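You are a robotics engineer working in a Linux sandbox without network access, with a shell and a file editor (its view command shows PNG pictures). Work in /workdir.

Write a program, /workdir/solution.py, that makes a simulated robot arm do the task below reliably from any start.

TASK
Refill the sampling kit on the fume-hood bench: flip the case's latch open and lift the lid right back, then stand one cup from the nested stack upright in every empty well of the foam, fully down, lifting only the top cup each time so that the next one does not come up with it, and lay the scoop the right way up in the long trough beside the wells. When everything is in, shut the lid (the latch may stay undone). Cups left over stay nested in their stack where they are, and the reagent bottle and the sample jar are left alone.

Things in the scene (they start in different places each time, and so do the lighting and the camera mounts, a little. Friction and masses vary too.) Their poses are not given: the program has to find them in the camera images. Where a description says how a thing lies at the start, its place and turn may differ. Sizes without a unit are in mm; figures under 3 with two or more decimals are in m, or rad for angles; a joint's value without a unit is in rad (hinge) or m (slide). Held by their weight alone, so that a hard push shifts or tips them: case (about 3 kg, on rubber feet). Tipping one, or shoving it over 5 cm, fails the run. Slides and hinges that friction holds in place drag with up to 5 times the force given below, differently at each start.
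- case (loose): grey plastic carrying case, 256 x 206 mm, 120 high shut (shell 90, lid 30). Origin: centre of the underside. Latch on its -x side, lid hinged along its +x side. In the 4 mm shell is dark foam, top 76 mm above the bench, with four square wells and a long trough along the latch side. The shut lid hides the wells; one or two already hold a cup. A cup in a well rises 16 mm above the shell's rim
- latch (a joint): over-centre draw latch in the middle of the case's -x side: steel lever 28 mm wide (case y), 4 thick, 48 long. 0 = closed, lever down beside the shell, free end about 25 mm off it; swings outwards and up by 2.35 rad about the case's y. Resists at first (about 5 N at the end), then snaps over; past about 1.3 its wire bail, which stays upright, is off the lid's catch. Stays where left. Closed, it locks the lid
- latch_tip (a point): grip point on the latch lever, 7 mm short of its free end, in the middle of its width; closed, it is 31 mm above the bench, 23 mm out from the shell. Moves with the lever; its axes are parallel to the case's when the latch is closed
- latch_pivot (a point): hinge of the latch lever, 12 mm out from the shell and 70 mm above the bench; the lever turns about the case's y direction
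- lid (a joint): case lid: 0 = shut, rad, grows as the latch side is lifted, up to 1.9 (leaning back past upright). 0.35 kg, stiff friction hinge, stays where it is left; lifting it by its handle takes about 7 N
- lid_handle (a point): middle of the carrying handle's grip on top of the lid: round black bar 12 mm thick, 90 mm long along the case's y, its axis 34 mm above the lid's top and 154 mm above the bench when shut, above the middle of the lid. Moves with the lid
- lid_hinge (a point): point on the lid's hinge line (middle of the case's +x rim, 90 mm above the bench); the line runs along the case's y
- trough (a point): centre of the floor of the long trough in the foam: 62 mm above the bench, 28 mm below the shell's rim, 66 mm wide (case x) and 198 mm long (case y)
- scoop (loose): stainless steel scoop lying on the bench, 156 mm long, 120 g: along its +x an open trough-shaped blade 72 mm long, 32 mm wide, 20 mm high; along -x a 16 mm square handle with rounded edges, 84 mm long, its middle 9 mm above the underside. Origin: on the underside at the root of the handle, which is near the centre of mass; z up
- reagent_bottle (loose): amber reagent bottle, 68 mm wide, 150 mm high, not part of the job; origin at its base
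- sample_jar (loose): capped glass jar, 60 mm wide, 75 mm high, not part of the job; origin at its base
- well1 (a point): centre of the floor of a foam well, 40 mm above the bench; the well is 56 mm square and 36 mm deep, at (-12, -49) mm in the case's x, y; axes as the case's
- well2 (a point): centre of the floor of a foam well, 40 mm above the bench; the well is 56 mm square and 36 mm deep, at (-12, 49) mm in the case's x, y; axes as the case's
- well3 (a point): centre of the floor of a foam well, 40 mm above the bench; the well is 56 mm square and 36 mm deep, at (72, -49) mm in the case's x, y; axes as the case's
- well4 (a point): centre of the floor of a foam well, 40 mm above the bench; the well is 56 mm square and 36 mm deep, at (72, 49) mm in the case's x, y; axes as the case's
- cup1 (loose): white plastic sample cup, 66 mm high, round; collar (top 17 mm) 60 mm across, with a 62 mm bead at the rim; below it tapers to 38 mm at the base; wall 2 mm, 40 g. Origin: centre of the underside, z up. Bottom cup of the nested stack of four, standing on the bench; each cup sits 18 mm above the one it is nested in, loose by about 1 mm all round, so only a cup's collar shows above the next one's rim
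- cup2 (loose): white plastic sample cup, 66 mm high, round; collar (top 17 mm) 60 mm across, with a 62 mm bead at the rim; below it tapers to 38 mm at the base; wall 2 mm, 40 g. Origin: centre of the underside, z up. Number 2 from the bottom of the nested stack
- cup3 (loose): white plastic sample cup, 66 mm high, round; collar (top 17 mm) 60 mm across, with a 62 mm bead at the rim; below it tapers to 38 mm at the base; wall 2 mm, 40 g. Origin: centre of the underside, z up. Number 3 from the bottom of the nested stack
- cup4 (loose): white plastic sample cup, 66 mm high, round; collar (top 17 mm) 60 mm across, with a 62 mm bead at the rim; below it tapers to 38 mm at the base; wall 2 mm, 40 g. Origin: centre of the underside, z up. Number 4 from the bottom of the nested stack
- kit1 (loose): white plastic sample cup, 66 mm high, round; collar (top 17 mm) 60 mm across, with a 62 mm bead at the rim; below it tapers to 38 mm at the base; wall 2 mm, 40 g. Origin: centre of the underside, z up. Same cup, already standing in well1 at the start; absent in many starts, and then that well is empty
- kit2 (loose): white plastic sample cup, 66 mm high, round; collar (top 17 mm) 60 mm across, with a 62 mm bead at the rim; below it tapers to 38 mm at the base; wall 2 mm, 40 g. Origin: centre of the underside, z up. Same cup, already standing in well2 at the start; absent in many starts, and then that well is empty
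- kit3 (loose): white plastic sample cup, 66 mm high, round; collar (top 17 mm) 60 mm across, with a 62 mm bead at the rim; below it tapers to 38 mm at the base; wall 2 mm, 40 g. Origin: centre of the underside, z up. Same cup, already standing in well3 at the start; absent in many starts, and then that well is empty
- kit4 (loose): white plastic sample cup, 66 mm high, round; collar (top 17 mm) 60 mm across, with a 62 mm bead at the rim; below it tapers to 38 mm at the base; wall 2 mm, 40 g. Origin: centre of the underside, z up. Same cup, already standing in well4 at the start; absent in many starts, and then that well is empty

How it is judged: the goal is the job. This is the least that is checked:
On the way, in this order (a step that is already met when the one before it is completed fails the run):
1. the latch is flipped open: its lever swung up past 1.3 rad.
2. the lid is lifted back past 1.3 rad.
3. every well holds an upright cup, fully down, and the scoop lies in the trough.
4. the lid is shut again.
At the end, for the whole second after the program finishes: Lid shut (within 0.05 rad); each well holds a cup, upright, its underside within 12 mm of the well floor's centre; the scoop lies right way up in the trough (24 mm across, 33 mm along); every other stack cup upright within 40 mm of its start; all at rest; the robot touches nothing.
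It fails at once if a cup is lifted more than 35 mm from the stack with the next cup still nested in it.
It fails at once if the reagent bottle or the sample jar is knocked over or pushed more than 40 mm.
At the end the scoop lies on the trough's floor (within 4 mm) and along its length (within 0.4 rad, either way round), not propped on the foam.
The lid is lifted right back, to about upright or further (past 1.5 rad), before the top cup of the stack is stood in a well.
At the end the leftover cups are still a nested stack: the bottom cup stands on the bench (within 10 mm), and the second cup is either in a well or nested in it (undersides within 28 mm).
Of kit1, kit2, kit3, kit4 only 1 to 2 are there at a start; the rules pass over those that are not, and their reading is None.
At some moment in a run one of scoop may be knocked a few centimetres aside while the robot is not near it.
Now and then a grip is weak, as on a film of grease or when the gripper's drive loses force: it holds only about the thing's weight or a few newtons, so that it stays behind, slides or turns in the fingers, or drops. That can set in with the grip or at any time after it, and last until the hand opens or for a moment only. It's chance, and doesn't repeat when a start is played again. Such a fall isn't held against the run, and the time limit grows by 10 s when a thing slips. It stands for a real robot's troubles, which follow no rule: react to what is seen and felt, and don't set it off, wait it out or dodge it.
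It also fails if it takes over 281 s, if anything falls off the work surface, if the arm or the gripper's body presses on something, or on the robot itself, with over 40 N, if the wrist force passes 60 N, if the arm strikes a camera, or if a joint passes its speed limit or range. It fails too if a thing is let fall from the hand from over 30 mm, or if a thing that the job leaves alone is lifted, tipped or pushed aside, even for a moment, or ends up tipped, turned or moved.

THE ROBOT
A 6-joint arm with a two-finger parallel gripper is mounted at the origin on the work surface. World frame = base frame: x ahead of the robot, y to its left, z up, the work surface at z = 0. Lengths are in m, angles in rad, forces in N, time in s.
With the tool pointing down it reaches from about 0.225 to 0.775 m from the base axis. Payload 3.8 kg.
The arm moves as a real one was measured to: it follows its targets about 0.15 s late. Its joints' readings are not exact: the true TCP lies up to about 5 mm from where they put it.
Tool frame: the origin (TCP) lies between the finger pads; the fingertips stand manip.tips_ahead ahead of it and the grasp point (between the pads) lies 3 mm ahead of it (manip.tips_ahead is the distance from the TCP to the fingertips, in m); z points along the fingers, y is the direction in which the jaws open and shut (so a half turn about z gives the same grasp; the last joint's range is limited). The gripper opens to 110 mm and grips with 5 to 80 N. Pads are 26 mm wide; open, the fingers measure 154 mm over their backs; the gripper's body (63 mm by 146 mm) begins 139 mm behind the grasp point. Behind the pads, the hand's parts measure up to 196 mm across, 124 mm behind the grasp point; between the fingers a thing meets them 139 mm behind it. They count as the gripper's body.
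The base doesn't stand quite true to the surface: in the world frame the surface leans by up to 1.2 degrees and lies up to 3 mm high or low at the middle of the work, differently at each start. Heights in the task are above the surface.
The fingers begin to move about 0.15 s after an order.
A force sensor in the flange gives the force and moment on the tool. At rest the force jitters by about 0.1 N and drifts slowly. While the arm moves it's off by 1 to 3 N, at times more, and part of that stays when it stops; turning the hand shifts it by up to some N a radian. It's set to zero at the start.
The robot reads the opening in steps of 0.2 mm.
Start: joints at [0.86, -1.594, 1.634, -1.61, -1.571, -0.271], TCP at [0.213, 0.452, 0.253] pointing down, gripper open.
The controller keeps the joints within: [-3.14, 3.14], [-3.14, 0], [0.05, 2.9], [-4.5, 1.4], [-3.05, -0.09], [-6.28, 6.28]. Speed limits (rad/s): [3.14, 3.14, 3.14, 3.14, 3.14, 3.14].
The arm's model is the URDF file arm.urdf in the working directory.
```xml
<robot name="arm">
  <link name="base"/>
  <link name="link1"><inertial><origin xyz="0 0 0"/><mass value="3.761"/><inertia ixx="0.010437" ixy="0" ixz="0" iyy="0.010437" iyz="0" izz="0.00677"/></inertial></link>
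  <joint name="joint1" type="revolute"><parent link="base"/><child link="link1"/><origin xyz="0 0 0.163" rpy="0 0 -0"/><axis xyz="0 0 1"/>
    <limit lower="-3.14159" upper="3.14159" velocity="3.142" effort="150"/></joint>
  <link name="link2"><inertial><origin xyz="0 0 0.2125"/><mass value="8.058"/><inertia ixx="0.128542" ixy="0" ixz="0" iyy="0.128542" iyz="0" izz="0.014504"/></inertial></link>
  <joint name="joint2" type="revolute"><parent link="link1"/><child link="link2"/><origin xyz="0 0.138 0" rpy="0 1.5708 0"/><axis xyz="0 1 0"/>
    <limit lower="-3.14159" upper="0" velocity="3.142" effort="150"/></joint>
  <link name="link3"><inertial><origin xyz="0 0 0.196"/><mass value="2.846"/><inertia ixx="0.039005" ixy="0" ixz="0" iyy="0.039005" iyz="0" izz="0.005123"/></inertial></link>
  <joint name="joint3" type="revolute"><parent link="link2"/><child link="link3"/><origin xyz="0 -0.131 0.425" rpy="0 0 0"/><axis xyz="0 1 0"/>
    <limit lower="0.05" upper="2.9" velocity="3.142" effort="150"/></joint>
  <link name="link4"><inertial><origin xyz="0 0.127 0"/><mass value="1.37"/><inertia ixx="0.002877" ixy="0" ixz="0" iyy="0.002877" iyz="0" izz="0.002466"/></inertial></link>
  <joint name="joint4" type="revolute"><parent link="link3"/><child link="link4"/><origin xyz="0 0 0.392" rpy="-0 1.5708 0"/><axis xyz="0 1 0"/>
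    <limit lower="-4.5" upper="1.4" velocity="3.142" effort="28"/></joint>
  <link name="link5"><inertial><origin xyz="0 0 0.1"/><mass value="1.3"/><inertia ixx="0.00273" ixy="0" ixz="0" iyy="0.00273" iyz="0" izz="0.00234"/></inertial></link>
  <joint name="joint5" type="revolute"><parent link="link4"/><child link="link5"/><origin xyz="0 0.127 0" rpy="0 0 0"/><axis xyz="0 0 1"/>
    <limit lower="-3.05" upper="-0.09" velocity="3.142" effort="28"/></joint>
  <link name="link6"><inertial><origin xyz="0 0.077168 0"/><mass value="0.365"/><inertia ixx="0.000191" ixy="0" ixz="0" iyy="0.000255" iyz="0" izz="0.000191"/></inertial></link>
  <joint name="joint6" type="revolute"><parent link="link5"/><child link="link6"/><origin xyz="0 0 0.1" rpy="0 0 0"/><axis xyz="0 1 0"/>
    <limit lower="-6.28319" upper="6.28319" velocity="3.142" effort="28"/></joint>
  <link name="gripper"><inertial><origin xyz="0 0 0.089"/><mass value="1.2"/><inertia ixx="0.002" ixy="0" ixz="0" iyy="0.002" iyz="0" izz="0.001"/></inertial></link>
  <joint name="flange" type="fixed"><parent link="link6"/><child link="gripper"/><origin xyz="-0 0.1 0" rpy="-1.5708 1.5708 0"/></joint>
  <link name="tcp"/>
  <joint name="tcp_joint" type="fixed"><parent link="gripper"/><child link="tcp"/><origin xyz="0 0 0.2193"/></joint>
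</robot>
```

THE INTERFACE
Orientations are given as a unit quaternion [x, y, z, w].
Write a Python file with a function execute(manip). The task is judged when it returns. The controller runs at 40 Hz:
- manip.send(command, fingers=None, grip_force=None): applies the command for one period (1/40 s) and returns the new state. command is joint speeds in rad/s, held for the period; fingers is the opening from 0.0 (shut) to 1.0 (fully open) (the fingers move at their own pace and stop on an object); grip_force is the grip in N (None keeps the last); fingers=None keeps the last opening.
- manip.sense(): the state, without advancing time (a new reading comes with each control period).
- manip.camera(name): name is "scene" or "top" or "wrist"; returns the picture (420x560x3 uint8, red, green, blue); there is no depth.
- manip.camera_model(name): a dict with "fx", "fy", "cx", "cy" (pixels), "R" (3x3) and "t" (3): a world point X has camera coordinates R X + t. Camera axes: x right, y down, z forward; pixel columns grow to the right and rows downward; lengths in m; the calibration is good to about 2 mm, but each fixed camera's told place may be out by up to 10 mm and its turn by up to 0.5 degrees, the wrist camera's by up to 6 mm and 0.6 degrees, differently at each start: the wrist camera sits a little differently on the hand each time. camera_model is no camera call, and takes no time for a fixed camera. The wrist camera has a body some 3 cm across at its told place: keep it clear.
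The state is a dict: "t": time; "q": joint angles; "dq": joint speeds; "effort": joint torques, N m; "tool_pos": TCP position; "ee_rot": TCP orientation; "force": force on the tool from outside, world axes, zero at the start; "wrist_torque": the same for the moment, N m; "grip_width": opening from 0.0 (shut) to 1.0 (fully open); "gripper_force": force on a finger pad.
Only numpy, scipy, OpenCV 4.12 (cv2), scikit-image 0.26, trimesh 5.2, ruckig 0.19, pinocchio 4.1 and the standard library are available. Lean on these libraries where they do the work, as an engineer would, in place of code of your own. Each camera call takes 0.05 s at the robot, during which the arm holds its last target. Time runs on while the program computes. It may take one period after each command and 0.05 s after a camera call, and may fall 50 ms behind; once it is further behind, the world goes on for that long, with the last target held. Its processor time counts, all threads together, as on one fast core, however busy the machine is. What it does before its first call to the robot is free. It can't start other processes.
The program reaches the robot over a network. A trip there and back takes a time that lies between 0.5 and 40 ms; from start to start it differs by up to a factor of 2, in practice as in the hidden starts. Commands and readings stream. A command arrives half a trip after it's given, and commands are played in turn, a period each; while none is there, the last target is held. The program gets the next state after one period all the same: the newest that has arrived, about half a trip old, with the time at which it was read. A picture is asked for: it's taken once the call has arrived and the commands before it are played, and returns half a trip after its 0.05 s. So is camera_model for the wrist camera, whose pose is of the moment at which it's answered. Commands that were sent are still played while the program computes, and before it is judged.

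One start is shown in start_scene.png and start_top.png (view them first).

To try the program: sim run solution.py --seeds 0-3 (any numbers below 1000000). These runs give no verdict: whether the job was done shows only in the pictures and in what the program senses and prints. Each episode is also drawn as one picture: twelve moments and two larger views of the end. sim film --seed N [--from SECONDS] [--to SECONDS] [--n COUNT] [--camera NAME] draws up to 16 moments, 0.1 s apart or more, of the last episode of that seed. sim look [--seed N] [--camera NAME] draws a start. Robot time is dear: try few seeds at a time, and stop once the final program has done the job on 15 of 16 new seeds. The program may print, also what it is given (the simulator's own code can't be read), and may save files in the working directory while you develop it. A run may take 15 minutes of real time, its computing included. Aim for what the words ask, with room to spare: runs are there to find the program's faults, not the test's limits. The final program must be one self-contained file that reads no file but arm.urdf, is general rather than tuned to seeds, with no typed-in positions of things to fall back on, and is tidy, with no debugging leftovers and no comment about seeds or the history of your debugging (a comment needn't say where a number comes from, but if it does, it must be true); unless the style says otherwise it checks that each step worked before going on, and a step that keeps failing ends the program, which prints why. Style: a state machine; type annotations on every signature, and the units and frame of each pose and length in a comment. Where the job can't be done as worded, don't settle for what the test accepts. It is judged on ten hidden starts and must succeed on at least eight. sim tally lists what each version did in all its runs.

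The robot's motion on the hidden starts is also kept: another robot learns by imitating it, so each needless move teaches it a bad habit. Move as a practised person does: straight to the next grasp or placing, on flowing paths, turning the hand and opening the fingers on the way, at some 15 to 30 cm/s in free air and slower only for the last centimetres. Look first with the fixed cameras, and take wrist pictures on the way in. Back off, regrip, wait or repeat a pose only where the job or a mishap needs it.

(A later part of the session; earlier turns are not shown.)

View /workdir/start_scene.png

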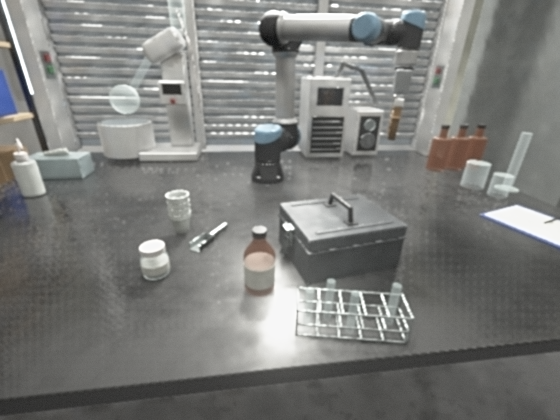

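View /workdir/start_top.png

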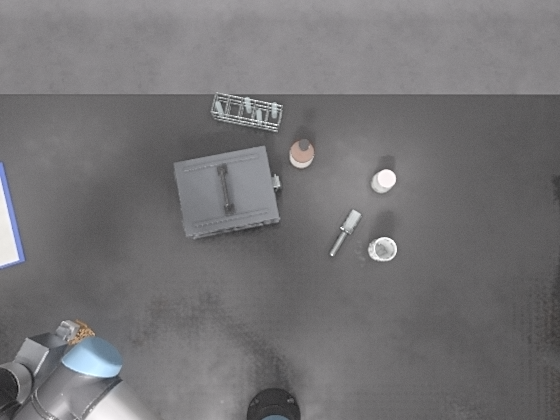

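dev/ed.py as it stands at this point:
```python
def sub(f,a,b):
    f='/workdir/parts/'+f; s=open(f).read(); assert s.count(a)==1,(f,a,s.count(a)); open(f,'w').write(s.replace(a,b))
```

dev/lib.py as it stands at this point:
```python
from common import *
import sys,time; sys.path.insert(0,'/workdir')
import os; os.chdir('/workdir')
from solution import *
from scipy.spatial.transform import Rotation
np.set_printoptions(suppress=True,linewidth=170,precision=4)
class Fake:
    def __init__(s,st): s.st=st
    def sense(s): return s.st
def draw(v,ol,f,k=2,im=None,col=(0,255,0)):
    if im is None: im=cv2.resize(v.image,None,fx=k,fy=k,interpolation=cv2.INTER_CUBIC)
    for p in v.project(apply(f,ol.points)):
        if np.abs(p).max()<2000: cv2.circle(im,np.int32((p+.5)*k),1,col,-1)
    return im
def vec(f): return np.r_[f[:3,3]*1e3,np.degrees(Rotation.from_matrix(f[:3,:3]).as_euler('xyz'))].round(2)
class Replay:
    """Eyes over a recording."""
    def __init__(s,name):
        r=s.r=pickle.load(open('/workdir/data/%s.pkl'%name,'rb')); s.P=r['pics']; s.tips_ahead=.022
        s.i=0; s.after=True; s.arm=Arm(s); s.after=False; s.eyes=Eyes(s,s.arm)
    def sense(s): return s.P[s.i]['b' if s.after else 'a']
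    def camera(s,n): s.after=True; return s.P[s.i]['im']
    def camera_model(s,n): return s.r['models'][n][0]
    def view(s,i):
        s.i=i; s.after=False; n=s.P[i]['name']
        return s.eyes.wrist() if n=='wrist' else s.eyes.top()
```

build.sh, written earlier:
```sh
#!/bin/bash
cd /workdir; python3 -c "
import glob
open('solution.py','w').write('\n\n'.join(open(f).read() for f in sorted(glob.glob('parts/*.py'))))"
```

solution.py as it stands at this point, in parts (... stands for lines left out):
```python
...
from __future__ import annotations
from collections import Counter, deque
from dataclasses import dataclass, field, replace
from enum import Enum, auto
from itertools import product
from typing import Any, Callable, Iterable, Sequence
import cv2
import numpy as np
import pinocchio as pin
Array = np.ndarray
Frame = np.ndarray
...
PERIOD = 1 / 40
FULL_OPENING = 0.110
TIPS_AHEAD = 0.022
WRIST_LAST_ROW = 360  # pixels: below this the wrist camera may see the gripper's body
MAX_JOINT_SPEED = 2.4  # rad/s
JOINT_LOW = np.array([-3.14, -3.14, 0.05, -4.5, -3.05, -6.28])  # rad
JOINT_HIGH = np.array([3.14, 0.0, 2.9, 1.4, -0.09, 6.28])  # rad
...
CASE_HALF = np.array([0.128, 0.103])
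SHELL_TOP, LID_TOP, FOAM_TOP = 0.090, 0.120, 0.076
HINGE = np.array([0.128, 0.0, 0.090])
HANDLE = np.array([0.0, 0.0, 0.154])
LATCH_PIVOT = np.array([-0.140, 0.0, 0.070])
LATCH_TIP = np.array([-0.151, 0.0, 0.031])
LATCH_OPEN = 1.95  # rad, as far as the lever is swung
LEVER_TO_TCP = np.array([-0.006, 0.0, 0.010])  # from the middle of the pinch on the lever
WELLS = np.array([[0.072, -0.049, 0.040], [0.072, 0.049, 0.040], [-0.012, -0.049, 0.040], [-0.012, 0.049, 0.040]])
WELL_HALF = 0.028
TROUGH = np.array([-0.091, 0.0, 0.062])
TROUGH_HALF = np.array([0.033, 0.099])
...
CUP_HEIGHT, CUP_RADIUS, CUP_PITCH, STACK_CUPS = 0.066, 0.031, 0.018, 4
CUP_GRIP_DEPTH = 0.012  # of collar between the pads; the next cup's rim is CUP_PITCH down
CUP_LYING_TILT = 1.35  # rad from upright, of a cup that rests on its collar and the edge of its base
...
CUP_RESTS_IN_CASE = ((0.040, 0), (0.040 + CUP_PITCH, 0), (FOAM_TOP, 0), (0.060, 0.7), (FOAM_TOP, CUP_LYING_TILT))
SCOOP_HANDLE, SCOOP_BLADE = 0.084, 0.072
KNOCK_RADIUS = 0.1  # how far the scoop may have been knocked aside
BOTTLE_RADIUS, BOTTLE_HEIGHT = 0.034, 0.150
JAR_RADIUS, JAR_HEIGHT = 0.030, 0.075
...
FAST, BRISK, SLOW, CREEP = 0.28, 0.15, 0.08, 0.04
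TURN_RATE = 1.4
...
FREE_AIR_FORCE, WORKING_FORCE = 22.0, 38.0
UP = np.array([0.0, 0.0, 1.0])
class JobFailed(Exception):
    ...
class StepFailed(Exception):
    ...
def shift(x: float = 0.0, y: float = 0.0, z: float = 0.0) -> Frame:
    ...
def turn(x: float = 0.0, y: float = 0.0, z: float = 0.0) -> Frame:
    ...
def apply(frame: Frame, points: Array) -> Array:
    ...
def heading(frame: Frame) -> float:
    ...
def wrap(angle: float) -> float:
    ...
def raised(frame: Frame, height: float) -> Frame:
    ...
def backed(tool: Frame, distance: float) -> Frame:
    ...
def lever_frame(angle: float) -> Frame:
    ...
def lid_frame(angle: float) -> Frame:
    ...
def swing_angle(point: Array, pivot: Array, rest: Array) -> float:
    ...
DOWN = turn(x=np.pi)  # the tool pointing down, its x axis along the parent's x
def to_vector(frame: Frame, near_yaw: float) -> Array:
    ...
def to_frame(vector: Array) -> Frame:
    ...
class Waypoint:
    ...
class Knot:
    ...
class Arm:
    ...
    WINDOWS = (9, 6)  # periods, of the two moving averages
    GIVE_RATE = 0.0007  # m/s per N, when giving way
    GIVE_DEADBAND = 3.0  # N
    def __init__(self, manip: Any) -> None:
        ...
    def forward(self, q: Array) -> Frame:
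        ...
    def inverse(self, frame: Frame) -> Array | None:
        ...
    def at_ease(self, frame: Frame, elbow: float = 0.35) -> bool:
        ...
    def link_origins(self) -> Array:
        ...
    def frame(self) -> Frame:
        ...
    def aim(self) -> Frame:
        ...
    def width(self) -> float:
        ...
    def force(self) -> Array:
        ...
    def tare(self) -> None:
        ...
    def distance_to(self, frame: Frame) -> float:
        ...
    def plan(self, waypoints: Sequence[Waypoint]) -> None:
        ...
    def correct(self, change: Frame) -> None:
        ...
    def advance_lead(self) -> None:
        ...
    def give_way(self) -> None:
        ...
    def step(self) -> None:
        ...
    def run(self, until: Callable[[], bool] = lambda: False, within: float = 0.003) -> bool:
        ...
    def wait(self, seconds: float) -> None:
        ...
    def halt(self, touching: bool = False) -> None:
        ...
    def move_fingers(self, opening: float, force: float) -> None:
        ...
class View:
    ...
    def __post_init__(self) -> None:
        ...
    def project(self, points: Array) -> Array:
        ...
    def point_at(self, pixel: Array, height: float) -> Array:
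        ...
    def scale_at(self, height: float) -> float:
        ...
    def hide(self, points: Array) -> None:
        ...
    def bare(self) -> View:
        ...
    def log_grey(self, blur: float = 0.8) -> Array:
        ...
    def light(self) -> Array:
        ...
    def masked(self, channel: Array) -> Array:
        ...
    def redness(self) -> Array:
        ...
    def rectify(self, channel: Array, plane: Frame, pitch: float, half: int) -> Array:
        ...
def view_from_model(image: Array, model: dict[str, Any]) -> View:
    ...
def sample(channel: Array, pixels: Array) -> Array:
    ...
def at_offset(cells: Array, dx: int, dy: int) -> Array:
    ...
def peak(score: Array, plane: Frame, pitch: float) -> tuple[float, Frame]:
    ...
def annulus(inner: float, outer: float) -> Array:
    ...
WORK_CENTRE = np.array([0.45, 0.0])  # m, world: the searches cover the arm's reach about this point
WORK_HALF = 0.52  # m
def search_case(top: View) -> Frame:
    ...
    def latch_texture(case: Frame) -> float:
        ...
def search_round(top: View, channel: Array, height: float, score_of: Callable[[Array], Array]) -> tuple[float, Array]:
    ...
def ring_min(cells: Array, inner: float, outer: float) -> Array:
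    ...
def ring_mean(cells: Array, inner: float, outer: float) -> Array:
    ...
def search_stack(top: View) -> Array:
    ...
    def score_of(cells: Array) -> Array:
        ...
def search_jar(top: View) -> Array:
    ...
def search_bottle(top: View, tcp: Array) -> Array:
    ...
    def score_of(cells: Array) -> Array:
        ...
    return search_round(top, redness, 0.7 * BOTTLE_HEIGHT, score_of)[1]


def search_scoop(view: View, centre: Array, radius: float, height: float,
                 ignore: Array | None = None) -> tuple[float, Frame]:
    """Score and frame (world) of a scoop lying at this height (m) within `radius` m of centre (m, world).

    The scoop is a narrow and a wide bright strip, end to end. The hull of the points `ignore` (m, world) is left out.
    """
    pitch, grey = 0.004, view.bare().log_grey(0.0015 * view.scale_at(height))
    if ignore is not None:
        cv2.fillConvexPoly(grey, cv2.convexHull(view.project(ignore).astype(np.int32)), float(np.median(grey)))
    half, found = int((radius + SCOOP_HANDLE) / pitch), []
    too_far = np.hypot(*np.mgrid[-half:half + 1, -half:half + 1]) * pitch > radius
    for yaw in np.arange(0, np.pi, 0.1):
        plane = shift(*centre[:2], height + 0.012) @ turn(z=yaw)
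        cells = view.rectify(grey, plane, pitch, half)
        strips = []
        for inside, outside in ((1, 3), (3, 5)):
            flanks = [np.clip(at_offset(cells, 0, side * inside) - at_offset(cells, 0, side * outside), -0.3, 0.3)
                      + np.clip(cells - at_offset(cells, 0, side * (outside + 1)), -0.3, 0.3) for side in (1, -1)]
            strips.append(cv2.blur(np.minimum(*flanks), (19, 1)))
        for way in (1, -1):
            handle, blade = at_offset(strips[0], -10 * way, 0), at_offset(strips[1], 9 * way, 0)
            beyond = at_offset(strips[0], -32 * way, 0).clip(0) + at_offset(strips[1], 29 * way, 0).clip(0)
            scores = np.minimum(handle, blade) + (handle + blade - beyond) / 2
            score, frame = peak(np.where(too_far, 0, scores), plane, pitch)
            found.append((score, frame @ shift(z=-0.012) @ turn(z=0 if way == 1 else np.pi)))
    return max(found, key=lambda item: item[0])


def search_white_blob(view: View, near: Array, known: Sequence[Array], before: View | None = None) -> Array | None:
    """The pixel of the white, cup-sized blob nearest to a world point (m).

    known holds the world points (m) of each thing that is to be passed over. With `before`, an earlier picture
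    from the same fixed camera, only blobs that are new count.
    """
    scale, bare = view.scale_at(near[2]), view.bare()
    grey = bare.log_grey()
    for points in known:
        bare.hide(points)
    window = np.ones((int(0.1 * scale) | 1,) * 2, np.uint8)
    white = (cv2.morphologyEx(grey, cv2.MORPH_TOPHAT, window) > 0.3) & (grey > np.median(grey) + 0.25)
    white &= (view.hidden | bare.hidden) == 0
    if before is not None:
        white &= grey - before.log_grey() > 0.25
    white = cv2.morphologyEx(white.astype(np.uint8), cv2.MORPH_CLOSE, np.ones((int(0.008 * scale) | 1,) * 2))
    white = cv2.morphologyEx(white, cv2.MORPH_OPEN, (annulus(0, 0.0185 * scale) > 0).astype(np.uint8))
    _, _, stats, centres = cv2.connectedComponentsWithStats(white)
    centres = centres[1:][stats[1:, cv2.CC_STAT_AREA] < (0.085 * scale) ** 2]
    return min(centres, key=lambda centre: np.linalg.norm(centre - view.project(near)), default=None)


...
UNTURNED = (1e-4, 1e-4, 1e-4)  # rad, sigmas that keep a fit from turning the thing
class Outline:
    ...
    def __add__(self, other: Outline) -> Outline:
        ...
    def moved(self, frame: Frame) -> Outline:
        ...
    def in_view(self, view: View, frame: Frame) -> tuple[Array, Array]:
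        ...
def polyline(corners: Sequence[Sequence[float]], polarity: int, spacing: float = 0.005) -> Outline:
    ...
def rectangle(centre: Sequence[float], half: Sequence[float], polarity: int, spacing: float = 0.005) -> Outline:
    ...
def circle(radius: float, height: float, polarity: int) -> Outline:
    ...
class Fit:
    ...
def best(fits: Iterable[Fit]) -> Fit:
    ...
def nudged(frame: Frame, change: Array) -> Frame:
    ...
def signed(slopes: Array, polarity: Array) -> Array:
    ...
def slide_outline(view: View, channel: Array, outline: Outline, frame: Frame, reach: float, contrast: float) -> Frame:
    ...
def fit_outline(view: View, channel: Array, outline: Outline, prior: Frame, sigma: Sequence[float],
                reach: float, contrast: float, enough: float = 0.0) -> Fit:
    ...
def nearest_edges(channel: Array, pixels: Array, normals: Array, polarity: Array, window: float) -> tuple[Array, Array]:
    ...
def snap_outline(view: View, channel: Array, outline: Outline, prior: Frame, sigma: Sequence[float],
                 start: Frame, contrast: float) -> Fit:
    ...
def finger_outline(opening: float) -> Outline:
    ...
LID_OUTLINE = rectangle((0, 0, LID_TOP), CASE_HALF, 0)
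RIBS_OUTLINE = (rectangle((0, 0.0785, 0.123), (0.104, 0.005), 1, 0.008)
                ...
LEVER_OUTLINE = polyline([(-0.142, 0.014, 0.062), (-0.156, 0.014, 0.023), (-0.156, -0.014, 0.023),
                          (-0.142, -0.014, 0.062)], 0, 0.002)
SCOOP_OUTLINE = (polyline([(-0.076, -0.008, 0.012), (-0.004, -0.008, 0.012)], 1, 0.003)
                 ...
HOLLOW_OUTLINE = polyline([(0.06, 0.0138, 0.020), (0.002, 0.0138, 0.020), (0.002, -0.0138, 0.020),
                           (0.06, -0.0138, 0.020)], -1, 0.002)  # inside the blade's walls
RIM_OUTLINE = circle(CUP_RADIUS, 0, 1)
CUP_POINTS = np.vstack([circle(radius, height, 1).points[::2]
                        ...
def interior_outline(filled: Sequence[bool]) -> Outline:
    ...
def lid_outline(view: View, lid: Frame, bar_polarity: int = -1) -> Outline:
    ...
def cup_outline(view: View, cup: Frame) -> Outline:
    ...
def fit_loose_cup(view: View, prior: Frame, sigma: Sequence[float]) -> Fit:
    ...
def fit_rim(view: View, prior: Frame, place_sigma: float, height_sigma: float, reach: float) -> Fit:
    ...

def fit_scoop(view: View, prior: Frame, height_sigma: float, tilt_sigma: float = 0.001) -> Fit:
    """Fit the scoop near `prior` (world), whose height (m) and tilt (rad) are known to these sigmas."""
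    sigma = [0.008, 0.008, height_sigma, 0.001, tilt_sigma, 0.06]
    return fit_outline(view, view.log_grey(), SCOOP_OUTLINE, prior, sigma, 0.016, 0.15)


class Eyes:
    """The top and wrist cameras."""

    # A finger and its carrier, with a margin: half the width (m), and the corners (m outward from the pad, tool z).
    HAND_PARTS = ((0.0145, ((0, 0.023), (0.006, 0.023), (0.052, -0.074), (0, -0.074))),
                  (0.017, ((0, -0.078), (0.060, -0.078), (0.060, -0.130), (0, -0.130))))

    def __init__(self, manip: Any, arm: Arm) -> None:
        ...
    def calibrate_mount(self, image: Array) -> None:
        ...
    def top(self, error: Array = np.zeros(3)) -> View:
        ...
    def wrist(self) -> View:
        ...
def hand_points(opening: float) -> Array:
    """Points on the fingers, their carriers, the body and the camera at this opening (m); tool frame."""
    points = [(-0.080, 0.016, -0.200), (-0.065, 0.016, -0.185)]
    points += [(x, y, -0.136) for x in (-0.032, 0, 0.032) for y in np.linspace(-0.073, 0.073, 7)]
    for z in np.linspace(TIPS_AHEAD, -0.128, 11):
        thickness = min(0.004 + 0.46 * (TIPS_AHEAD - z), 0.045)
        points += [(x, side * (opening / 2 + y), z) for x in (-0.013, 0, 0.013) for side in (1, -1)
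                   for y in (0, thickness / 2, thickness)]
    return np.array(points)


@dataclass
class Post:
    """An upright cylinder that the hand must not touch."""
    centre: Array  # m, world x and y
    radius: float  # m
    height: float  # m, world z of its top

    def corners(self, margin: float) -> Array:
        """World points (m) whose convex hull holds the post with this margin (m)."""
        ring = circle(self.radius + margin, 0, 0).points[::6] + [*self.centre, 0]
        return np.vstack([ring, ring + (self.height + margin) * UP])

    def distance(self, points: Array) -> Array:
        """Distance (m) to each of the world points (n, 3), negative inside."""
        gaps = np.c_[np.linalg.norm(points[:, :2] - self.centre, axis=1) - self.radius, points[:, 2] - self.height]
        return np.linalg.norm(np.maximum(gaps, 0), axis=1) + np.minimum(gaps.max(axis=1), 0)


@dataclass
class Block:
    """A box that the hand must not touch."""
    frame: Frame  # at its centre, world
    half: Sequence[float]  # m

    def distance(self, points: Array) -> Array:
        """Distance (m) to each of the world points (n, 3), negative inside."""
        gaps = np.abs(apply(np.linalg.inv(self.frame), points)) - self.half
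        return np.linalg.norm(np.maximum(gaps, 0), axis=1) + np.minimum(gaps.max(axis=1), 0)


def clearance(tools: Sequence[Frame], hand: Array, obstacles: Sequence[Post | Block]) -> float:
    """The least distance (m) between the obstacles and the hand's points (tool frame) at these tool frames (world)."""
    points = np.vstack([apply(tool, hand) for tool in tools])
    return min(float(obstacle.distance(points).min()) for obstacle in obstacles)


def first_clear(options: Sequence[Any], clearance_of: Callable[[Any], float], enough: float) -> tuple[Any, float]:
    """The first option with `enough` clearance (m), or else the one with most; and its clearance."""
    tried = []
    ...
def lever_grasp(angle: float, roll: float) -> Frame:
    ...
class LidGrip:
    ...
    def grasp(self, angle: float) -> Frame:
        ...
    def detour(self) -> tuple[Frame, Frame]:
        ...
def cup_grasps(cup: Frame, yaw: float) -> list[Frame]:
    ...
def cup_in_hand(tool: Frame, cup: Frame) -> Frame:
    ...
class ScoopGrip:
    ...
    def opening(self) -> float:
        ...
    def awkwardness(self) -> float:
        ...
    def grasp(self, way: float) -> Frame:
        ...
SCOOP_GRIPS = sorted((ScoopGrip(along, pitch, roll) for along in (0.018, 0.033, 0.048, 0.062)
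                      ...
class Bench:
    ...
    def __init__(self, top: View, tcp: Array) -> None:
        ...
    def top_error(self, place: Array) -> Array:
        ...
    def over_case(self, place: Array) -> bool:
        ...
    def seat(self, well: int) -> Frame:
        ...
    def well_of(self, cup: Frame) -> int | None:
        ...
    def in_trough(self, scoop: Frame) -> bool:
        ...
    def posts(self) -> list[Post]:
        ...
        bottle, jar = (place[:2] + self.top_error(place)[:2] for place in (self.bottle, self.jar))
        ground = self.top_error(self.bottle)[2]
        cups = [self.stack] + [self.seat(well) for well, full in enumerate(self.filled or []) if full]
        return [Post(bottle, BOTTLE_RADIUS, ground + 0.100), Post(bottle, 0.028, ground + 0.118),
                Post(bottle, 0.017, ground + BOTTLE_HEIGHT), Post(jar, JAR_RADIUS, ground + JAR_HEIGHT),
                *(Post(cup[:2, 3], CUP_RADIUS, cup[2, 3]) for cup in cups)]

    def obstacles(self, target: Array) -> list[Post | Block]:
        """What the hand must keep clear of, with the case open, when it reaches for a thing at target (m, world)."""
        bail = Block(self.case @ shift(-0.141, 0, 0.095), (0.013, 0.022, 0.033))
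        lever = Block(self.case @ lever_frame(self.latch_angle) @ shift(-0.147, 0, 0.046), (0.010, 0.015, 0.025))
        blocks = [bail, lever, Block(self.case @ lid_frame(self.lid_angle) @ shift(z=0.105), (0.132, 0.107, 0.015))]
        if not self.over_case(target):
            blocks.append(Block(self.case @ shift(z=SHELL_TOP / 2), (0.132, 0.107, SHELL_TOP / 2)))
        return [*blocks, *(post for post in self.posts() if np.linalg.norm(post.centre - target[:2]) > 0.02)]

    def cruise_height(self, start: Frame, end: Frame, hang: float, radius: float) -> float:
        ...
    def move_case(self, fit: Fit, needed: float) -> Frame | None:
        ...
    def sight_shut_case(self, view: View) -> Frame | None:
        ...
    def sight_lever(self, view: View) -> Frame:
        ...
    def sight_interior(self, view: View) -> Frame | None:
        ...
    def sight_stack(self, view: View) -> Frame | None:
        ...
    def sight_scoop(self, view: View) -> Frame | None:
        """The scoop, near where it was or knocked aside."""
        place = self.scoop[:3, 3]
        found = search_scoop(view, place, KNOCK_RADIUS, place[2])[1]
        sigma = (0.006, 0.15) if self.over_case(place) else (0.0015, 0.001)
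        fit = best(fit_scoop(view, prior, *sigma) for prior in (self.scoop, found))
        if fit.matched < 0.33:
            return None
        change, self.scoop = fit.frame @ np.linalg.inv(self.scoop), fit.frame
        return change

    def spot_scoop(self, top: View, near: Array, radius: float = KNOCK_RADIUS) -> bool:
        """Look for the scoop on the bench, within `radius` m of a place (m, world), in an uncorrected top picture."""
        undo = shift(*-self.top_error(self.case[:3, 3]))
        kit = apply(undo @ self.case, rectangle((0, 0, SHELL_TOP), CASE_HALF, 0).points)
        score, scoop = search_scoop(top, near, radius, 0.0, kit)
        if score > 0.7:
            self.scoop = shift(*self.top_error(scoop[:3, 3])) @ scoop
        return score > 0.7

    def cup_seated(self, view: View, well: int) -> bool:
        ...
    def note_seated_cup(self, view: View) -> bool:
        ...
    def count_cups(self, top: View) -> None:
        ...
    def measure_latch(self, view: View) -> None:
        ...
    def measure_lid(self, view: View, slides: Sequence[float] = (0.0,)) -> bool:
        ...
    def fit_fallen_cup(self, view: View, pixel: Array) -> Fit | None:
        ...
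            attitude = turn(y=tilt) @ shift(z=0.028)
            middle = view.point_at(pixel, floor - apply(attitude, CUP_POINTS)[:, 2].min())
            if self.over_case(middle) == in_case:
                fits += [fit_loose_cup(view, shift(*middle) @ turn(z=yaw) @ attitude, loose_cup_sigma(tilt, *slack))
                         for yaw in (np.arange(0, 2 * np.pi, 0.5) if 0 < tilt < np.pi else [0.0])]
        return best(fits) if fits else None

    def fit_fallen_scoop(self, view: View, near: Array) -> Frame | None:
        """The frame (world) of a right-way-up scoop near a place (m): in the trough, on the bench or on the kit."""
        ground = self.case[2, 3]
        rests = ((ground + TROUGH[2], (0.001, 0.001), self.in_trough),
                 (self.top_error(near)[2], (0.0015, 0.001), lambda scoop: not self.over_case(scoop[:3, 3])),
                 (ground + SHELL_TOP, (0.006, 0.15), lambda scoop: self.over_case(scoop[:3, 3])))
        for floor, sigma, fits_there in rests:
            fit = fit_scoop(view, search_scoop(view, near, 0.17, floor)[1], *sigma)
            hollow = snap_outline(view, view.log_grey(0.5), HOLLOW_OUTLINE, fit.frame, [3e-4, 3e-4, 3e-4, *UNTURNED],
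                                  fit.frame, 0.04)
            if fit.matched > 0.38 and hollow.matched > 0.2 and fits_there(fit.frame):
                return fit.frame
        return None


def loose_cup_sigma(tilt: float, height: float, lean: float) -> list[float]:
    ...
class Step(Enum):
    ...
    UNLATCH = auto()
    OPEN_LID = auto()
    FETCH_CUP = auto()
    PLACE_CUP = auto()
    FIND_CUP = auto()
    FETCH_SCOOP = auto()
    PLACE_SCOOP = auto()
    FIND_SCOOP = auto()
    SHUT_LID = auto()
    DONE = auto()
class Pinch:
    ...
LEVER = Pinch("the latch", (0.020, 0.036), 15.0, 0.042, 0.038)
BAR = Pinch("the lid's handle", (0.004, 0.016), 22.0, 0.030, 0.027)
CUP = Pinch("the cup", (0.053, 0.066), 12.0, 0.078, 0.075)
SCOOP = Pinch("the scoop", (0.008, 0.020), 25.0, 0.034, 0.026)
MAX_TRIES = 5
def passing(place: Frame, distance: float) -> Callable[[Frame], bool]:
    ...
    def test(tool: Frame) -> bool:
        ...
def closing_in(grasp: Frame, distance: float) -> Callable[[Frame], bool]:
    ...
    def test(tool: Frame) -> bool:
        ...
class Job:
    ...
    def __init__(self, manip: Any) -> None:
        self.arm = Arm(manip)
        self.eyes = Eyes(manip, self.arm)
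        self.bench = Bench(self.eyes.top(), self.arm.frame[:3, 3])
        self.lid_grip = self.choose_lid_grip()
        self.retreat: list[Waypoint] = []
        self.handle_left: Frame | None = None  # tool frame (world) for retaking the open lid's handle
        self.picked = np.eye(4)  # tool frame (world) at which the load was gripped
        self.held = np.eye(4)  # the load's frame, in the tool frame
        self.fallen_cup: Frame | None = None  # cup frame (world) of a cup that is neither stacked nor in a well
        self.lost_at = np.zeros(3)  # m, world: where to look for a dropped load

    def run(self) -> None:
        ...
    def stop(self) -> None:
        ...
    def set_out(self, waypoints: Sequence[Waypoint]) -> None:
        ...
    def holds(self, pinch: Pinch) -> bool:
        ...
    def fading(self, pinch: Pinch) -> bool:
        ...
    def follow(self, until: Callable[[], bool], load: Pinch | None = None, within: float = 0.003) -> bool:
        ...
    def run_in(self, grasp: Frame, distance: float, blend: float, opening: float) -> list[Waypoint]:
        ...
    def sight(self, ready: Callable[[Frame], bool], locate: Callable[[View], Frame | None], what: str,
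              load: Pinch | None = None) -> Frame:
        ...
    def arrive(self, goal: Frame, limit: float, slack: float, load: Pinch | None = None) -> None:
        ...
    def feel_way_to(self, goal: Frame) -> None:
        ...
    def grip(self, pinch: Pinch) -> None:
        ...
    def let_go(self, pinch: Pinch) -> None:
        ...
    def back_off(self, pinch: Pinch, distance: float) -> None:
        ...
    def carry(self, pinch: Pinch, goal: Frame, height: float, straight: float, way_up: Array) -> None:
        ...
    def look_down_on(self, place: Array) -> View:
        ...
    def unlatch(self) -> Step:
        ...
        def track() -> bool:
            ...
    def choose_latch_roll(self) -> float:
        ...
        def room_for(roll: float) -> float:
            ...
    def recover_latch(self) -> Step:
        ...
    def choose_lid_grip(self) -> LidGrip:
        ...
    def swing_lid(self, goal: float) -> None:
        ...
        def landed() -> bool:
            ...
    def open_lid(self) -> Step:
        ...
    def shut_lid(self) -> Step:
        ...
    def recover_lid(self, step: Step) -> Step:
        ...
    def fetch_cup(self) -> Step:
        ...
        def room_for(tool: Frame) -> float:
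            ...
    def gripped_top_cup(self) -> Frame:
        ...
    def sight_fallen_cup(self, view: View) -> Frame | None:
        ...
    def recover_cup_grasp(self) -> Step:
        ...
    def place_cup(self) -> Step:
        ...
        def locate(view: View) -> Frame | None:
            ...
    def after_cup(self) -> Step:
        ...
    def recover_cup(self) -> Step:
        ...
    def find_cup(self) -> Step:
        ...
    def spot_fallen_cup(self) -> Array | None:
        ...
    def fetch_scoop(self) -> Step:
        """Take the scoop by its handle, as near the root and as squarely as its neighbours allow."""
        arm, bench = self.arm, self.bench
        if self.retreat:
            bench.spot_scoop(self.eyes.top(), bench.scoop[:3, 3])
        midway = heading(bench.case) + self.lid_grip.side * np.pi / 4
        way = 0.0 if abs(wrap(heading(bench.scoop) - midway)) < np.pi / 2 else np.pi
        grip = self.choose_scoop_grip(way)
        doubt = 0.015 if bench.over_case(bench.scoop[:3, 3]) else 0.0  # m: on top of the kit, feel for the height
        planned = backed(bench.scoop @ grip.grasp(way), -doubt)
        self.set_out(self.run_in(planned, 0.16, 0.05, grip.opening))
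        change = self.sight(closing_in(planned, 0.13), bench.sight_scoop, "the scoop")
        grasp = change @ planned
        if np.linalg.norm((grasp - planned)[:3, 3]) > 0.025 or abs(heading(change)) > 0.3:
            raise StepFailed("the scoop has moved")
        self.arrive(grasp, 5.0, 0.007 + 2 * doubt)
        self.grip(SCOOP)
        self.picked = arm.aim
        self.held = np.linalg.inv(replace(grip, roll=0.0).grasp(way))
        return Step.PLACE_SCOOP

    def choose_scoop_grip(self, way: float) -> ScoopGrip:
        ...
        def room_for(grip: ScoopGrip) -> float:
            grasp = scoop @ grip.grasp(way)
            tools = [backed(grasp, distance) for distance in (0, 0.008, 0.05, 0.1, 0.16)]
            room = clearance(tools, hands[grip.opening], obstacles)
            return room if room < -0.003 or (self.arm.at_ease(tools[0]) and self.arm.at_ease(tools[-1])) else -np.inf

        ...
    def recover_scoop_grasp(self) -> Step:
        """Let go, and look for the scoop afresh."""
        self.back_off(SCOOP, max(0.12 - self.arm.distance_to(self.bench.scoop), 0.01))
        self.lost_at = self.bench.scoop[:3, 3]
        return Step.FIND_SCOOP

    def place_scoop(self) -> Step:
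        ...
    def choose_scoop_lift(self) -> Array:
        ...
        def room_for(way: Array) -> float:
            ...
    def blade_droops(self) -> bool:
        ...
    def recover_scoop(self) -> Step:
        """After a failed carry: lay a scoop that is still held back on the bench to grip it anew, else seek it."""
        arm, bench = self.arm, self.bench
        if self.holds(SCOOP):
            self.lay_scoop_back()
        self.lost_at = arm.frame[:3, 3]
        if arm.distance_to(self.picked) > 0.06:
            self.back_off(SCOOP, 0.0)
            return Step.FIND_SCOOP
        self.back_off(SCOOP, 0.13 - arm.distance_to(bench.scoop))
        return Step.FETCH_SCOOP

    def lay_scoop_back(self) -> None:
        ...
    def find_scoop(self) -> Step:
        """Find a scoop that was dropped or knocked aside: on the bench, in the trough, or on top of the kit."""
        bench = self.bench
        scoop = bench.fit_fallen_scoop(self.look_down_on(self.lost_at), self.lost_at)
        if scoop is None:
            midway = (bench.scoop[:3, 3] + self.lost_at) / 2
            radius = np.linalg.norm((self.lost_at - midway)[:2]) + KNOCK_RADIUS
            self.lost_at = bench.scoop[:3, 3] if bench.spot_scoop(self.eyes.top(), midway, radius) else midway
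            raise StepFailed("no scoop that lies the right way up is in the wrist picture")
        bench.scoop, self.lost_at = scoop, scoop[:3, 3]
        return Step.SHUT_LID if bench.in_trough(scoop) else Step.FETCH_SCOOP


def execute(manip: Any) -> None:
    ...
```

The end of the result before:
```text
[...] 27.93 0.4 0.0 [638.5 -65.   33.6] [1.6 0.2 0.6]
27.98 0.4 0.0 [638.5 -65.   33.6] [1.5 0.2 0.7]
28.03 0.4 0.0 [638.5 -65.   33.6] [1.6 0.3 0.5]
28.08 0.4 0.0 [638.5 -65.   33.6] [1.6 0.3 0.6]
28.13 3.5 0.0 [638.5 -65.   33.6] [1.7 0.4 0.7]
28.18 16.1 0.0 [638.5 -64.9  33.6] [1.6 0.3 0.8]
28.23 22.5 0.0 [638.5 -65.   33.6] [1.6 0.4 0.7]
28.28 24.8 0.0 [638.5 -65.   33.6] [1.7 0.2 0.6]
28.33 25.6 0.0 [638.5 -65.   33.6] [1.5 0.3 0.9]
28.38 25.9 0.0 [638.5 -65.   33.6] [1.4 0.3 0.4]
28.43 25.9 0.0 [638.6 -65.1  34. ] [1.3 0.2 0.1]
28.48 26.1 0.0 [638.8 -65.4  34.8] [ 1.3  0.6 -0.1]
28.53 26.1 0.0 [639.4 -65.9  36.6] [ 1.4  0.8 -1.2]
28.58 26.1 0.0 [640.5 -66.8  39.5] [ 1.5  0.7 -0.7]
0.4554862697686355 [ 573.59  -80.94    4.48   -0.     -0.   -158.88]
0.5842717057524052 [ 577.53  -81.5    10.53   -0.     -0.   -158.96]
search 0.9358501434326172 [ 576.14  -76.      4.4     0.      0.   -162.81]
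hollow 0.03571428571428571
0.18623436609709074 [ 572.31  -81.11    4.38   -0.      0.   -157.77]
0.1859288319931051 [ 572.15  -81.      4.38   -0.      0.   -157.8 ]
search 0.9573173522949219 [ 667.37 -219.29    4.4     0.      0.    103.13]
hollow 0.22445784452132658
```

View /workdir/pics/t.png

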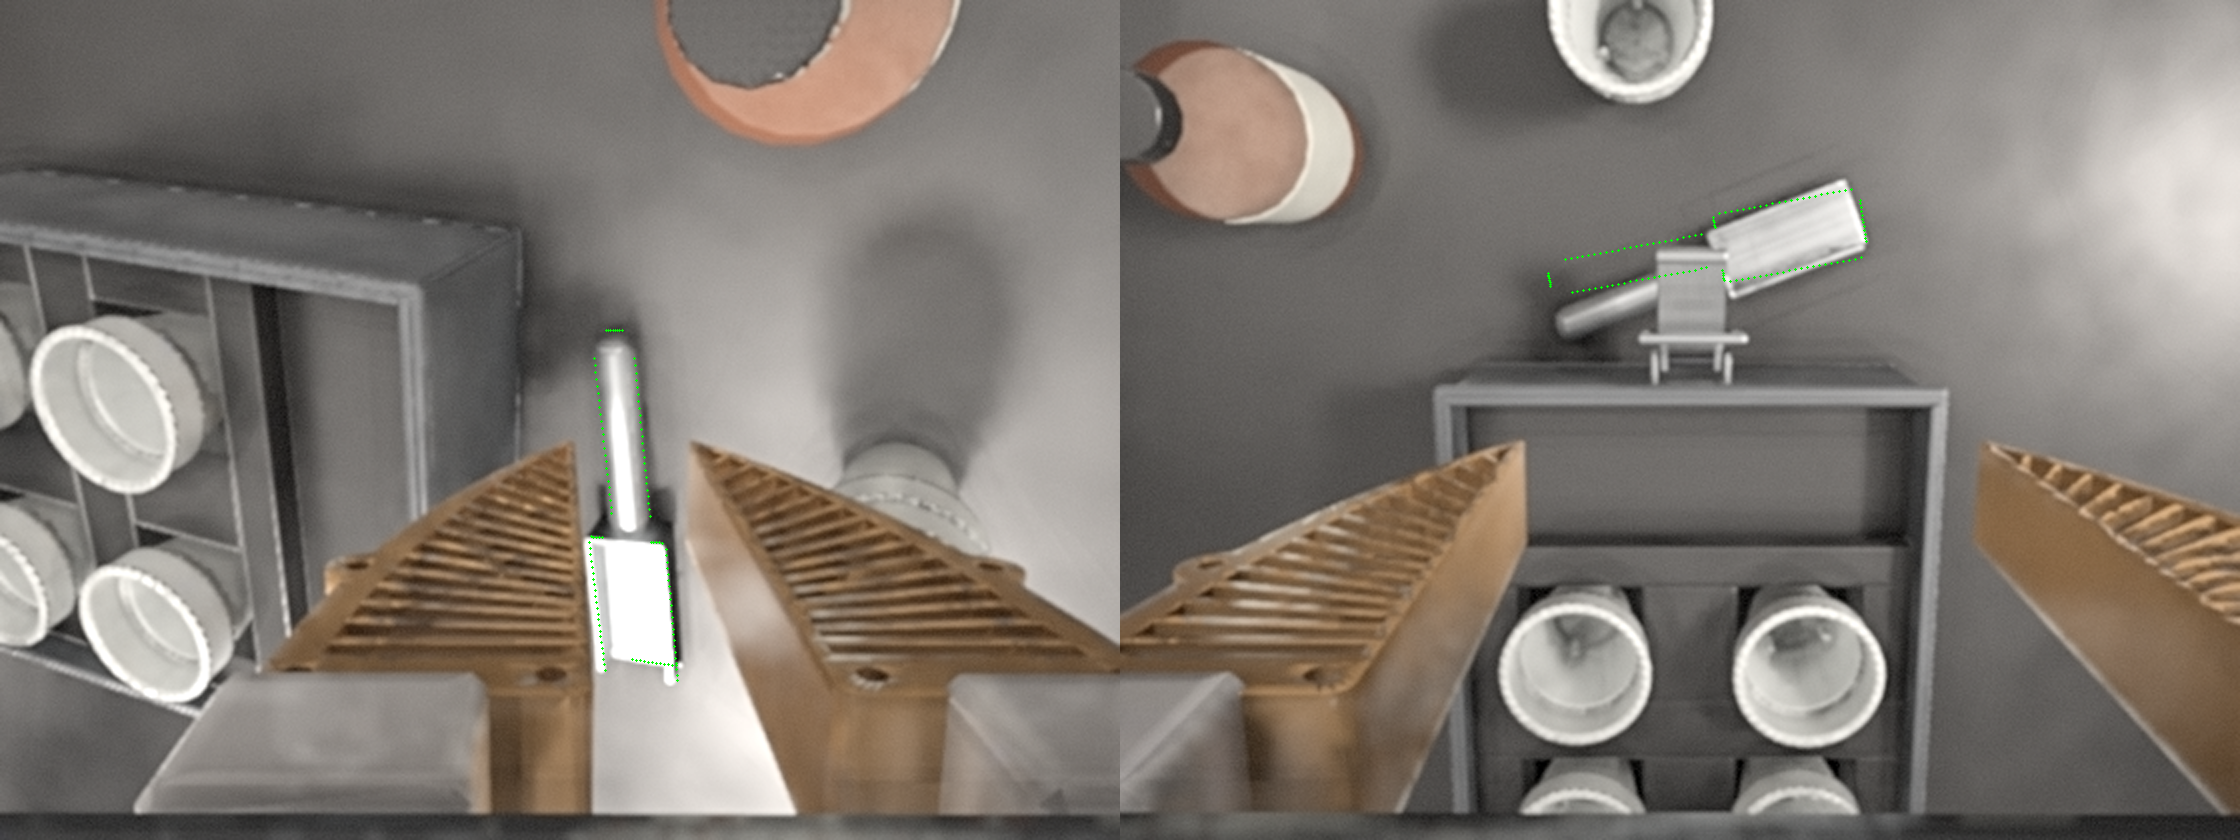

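```bash
cd /workdir/dev; grep -n "ignore\|fit_fallen_scoop\|doubt" ../parts/*.py; python3 - <<'E'
from ed import sub
sub('3_search.py','''                 ignore: Array | None = None) -> tuple[float, Frame]:''','''                 known: Sequence[Array] = ()) -> tuple[float, Frame]:''')
sub('3_search.py','''    The scoop is a narrow and a wide bright strip, end to end. The hull of the points `ignore` (m, world) is left out.
''','''    The scoop is a narrow and a wide bright strip, end to end. known holds the world points (m) of each thing
    that is to be passed over.
''')
sub('3_search.py','''    if ignore is not None:
        cv2.fillConvexPoly(grey, cv2.convexHull(view.project(ignore).astype(np.int32)), float(np.median(grey)))
''','''    for points in known:
        cv2.fillConvexPoly(grey, cv2.convexHull(view.project(points).astype(np.int32)), float(np.median(grey[::8, ::8])))
''')
sub('3_search.py','''    for points in known:
        cv2.fillConvexPoly(grey, cv2.convexHull(view.project(points).astype(np.int32)), float(np.median(grey[::8, ::8])))
''','''    background = float(np.median(grey[::8, ::8]))
    for points in known:
        cv2.fillConvexPoly(grey, cv2.convexHull(view.project(points).astype(np.int32)), background)
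''')
sub('5_grasps.py','''    half: Sequence[float]  # m

''','''    half: Sequence[float]  # m

    def corners(self) -> Array:
        """The box's corners (m, world)."""
        return apply(self.frame, np.array(list(product((-1, 1), repeat=3))) * self.half)

''')
sub('6_job.py','''    def obstacles(self''','''    def lever(self) -> Block:
        """The latch's lever, at its present angle."""
        return Block(self.case @ lever_frame(self.latch_angle) @ shift(-0.147, 0, 0.046), (0.010, 0.015, 0.025))

    def bright_things(self) -> list[Array]:
        """The corners (m, world) of each thing that might be taken for a part of the scoop."""
        return [self.lever().corners(), *(post.corners(0.0) for post in self.posts())]

    def obstacles(self''')
sub('6_job.py','''        lever = Block(self.case @ lever_frame(self.latch_angle) @ shift(-0.147, 0, 0.046), (0.010, 0.015, 0.025))
        blocks = [bail, lever, Block(self.case @ lid_frame(self.lid_angle) @ shift(z=0.105), (0.132, 0.107, 0.015))]
''','''        lid = Block(self.case @ lid_frame(self.lid_angle) @ shift(z=0.105), (0.132, 0.107, 0.015))
        blocks = [bail, self.lever(), lid]
''')
sub('6_job.py','search_scoop(view, place, KNOCK_RADIUS, place[2])[1]','search_scoop(view, place, KNOCK_RADIUS, place[2], self.bright_things())[1]')
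sub('6_job.py','search_scoop(top, near, radius, 0.0, kit)','search_scoop(top, near, radius, 0.0, [kit])')
sub('6_job.py','''    def fit_fallen_scoop(self, view: View, near: Array) -> Frame | None:
        """The frame (world) of a right-way-up scoop near a place (m): in the trough, on the bench or on the kit."""''','''    def fit_fallen_scoop(self, view: View, near: Array) -> Frame | None:
        """The scoop's frame (world) near a place (m) in a wrist view: in the trough, on the bench or on the kit."""''')
sub('6_job.py','''search_scoop(view, near, 0.17, floor)[1], *sigma)
            hollow = snap_outline(view, view.log_grey(0.5), HOLLOW_OUTLINE, fit.frame, [3e-4, 3e-4, 3e-4, *UNTURNED],
                                  fit.frame, 0.04)
            if fit.matched > 0.38 and hollow.matched > 0.2 and fits_there(fit.frame):''','''search_scoop(view, near, 0.17, floor, self.bright_things())[1], *sigma)
            if fit.matched > 0.38 and fits_there(fit.frame):''')
sub('4_fit.py','''class Eyes:''','''def blade_is_hollow(view: View, scoop: Frame) -> bool:
    """Whether the inside of the blade's walls shows, as it does on a scoop (world) that is the right way up."""
    sigma = [3e-4, 3e-4, 3e-4, *UNTURNED]
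    return snap_outline(view, view.log_grey(0.5), HOLLOW_OUTLINE, scoop, sigma, scoop, 0.04).matched > 0.1


class Eyes:''')
sub('6_job.py','''        scoop = bench.fit_fallen_scoop(self.look_down_on(self.lost_at), self.lost_at)
        if scoop is None:''','''        view = self.look_down_on(self.lost_at)
        scoop = bench.fit_fallen_scoop(view, self.lost_at)
        if scoop is None or (self.scoop_fell and not blade_is_hollow(view, scoop)):''')
sub('6_job.py','''        self.lost_at = np.zeros(3)  #''','''        self.scoop_fell = False  # whether the scoop may have turned over
        self.lost_at = np.zeros(3)  #''')
sub('6_job.py','''            self.back_off(SCOOP, 0.0)
            return Step.FIND_SCOOP''','''            self.back_off(SCOOP, 0.0)
            self.scoop_fell = True
            return Step.FIND_SCOOP''')
sub('6_job.py','''        """Let go, and look for the scoop afresh."""
        self.back_off(SCOOP, max(0.12 - self.arm.distance_to(self.bench.scoop), 0.01))
        self.lost_at = self.bench.scoop[:3, 3]
        return Step.FIND_SCOOP''','''        """Let go, draw back and sight the scoop afresh; if it does not show, seek it."""
        bench = self.bench
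        self.back_off(SCOOP, max(0.16 - self.arm.distance_to(bench.scoop), 0.0))
        self.lost_at = bench.scoop[:3, 3]
        return Step.FIND_SCOOP if bench.sight_scoop(self.eyes.wrist()) is None else Step.FETCH_SCOOP''')
sub('6_job.py','''        doubt = 0.015 if bench.over_case(bench.scoop[:3, 3]) else 0.0  # m: on top of the kit, feel for the height
''','''        # m to go further, until a touch: on the kit the height is unsure, and a leaning hand must get right down
        doubt = 0.015 if bench.over_case(bench.scoop[:3, 3]) else 0.006 if grip.roll else 0.0
''')
sub('6_job.py','''            room = clearance(tools, hands[grip.opening], obstacles)
''','''            room = clearance(tools, hands[grip.opening], obstacles, 0.004)
''')
sub('5_grasps.py','''def clearance(tools: Sequence[Frame], hand: Array, obstacles: Sequence[Post | Block]) -> float:
    """The least distance (m) between the obstacles and the hand's points (tool frame) at these tool frames (world)."""
    points = np.vstack([apply(tool, hand) for tool in tools])
    return min(float(obstacle.distance(points).min()) for obstacle in obstacles)''','''def clearance(tools: Sequence[Frame], hand: Array, obstacles: Sequence[Post | Block], leeway: float = 0.0) -> float:
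    """The least distance (m) between the obstacles and the hand's points (tool frame) at these tool frames (world).

    leeway (m) is added for the blocks: they are the heavy case's parts, which a brush does not upset.
    """
    points = np.vstack([apply(tool, hand) for tool in tools])
    return min(float(thing.distance(points).min()) + leeway * isinstance(thing, Block) for thing in obstacles)''')
E
../build.sh; awk 'length>120' ../solution.py
cat > t45.py <<'E'
from lib import *
import glob
R=Replay('r_12644'); b=Bench(R.view(1),R.arm.frame[:3,3]); b.sight_shut_case(R.view(2)); b.sight_shut_case(R.view(4)); b.sight_stack(R.view(5)); b.stack=shift(z=-.036)@b.stack; b.filled=[True]*4; b.latch_angle=1.93; b.lid_angle=1.8
b.sight_interior(R.view(17)); b.scoop=sc=shift(.5735,-.081,.0044)@turn(z=heading(b.case)+1.73)
for i in (17,19,21):
    v=R.view(i); print(search_scoop(v,sc[:3,3],.17,.0044,b.bright_things())[0]); f=b.fit_fallen_scoop(v,sc[:3,3]); print(f is not None and (vec(f),blade_is_hollow(v,f),fit_scoop(v,f,.0015).matched))
b.scoop=sc; t=time.time(); b.sight_scoop(R.view(16)); print(vec(b.scoop),time.time()-t)
J=Job.__new__(Job); J.bench=b; J.arm=R.arm; R.arm.target=np.array(R.P[16]['a']['q']); print(J.choose_scoop_grip(0.0))
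obs=b.obstacles(sc[:3,3])
for g in (ScoopGrip(.062,0,-.28),ScoopGrip(.062,-.2,-.28),ScoopGrip(.062,-.2,-.4)):
    T=sc@g.grasp(0.); print(g,[round(clearance([backed(T,d) for d in (0,.008,.05,.1)],hand_points(.028),[o])*1e3) for o in obs])
E
python3 t45.py
```

```text
../parts/2_cam.py:9:    hidden: Array = field(init=False)  # 1 at the pixels that are to be ignored
../parts/3_search.py:80:                 ignore: Array | None = None) -> tuple[float, Frame]:
../parts/3_search.py:83:    The scoop is a narrow and a wide bright strip, end to end. The hull of the points `ignore` (m, world) is left out.
../parts/3_search.py:86:    if ignore is not None:
../parts/3_search.py:87:        cv2.fillConvexPoly(grey, cv2.convexHull(view.project(ignore).astype(np.int32)), float(np.median(grey)))
../parts/6_job.py:222:    def fit_fallen_scoop(self, view: View, near: Array) -> Frame | None:
../parts/6_job.py:790:        doubt = 0.015 if bench.over_case(bench.scoop[:3, 3]) else 0.0  # m: on top of the kit, feel for the height
../parts/6_job.py:791:        planned = backed(bench.scoop @ grip.grasp(way), -doubt)
../parts/6_job.py:797:        self.arrive(grasp, 5.0, 0.007 + 2 * doubt)
../parts/6_job.py:908:        scoop = bench.fit_fallen_scoop(self.look_down_on(self.lost_at), self.lost_at)
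0.7880287170410156
(array([ 570.92,  -73.85,    5.02,   -0.  ,   -0.  , -146.36]), True, 0.5078032941273314)
0.7890010476112366
(array([ 570.93,  -73.84,    4.87,   -0.  ,   -0.  , -146.35]), True, 0.47289815678883756)
0.7891100645065308
(array([ 570.98,  -73.84,    4.87,   -0.  ,   -0.  , -146.37]), True, 0.49618694911351413)
[ 573.63  -80.93    4.54   -0.      0.   -158.93] 0.13103032112121582
ScoopGrip(along=0.062, pitch=-0.2, roll=-0.28)
ScoopGrip(along=0.062, pitch=0, roll=-0.28) [9, 17, 270, 12, 68, 64, 68, 100, 3, 183, 201, 99, 125]
ScoopGrip(along=0.062, pitch=-0.2, roll=-0.28) [19, 27, 266, 8, 43, 34, 35, 101, 20, 180, 206, 97, 133]
ScoopGrip(along=0.062, pitch=-0.2, roll=-0.4) [21, 28, 278, 19, 39, 32, 36, 82, 18, 192, 217, 109, 140]
```

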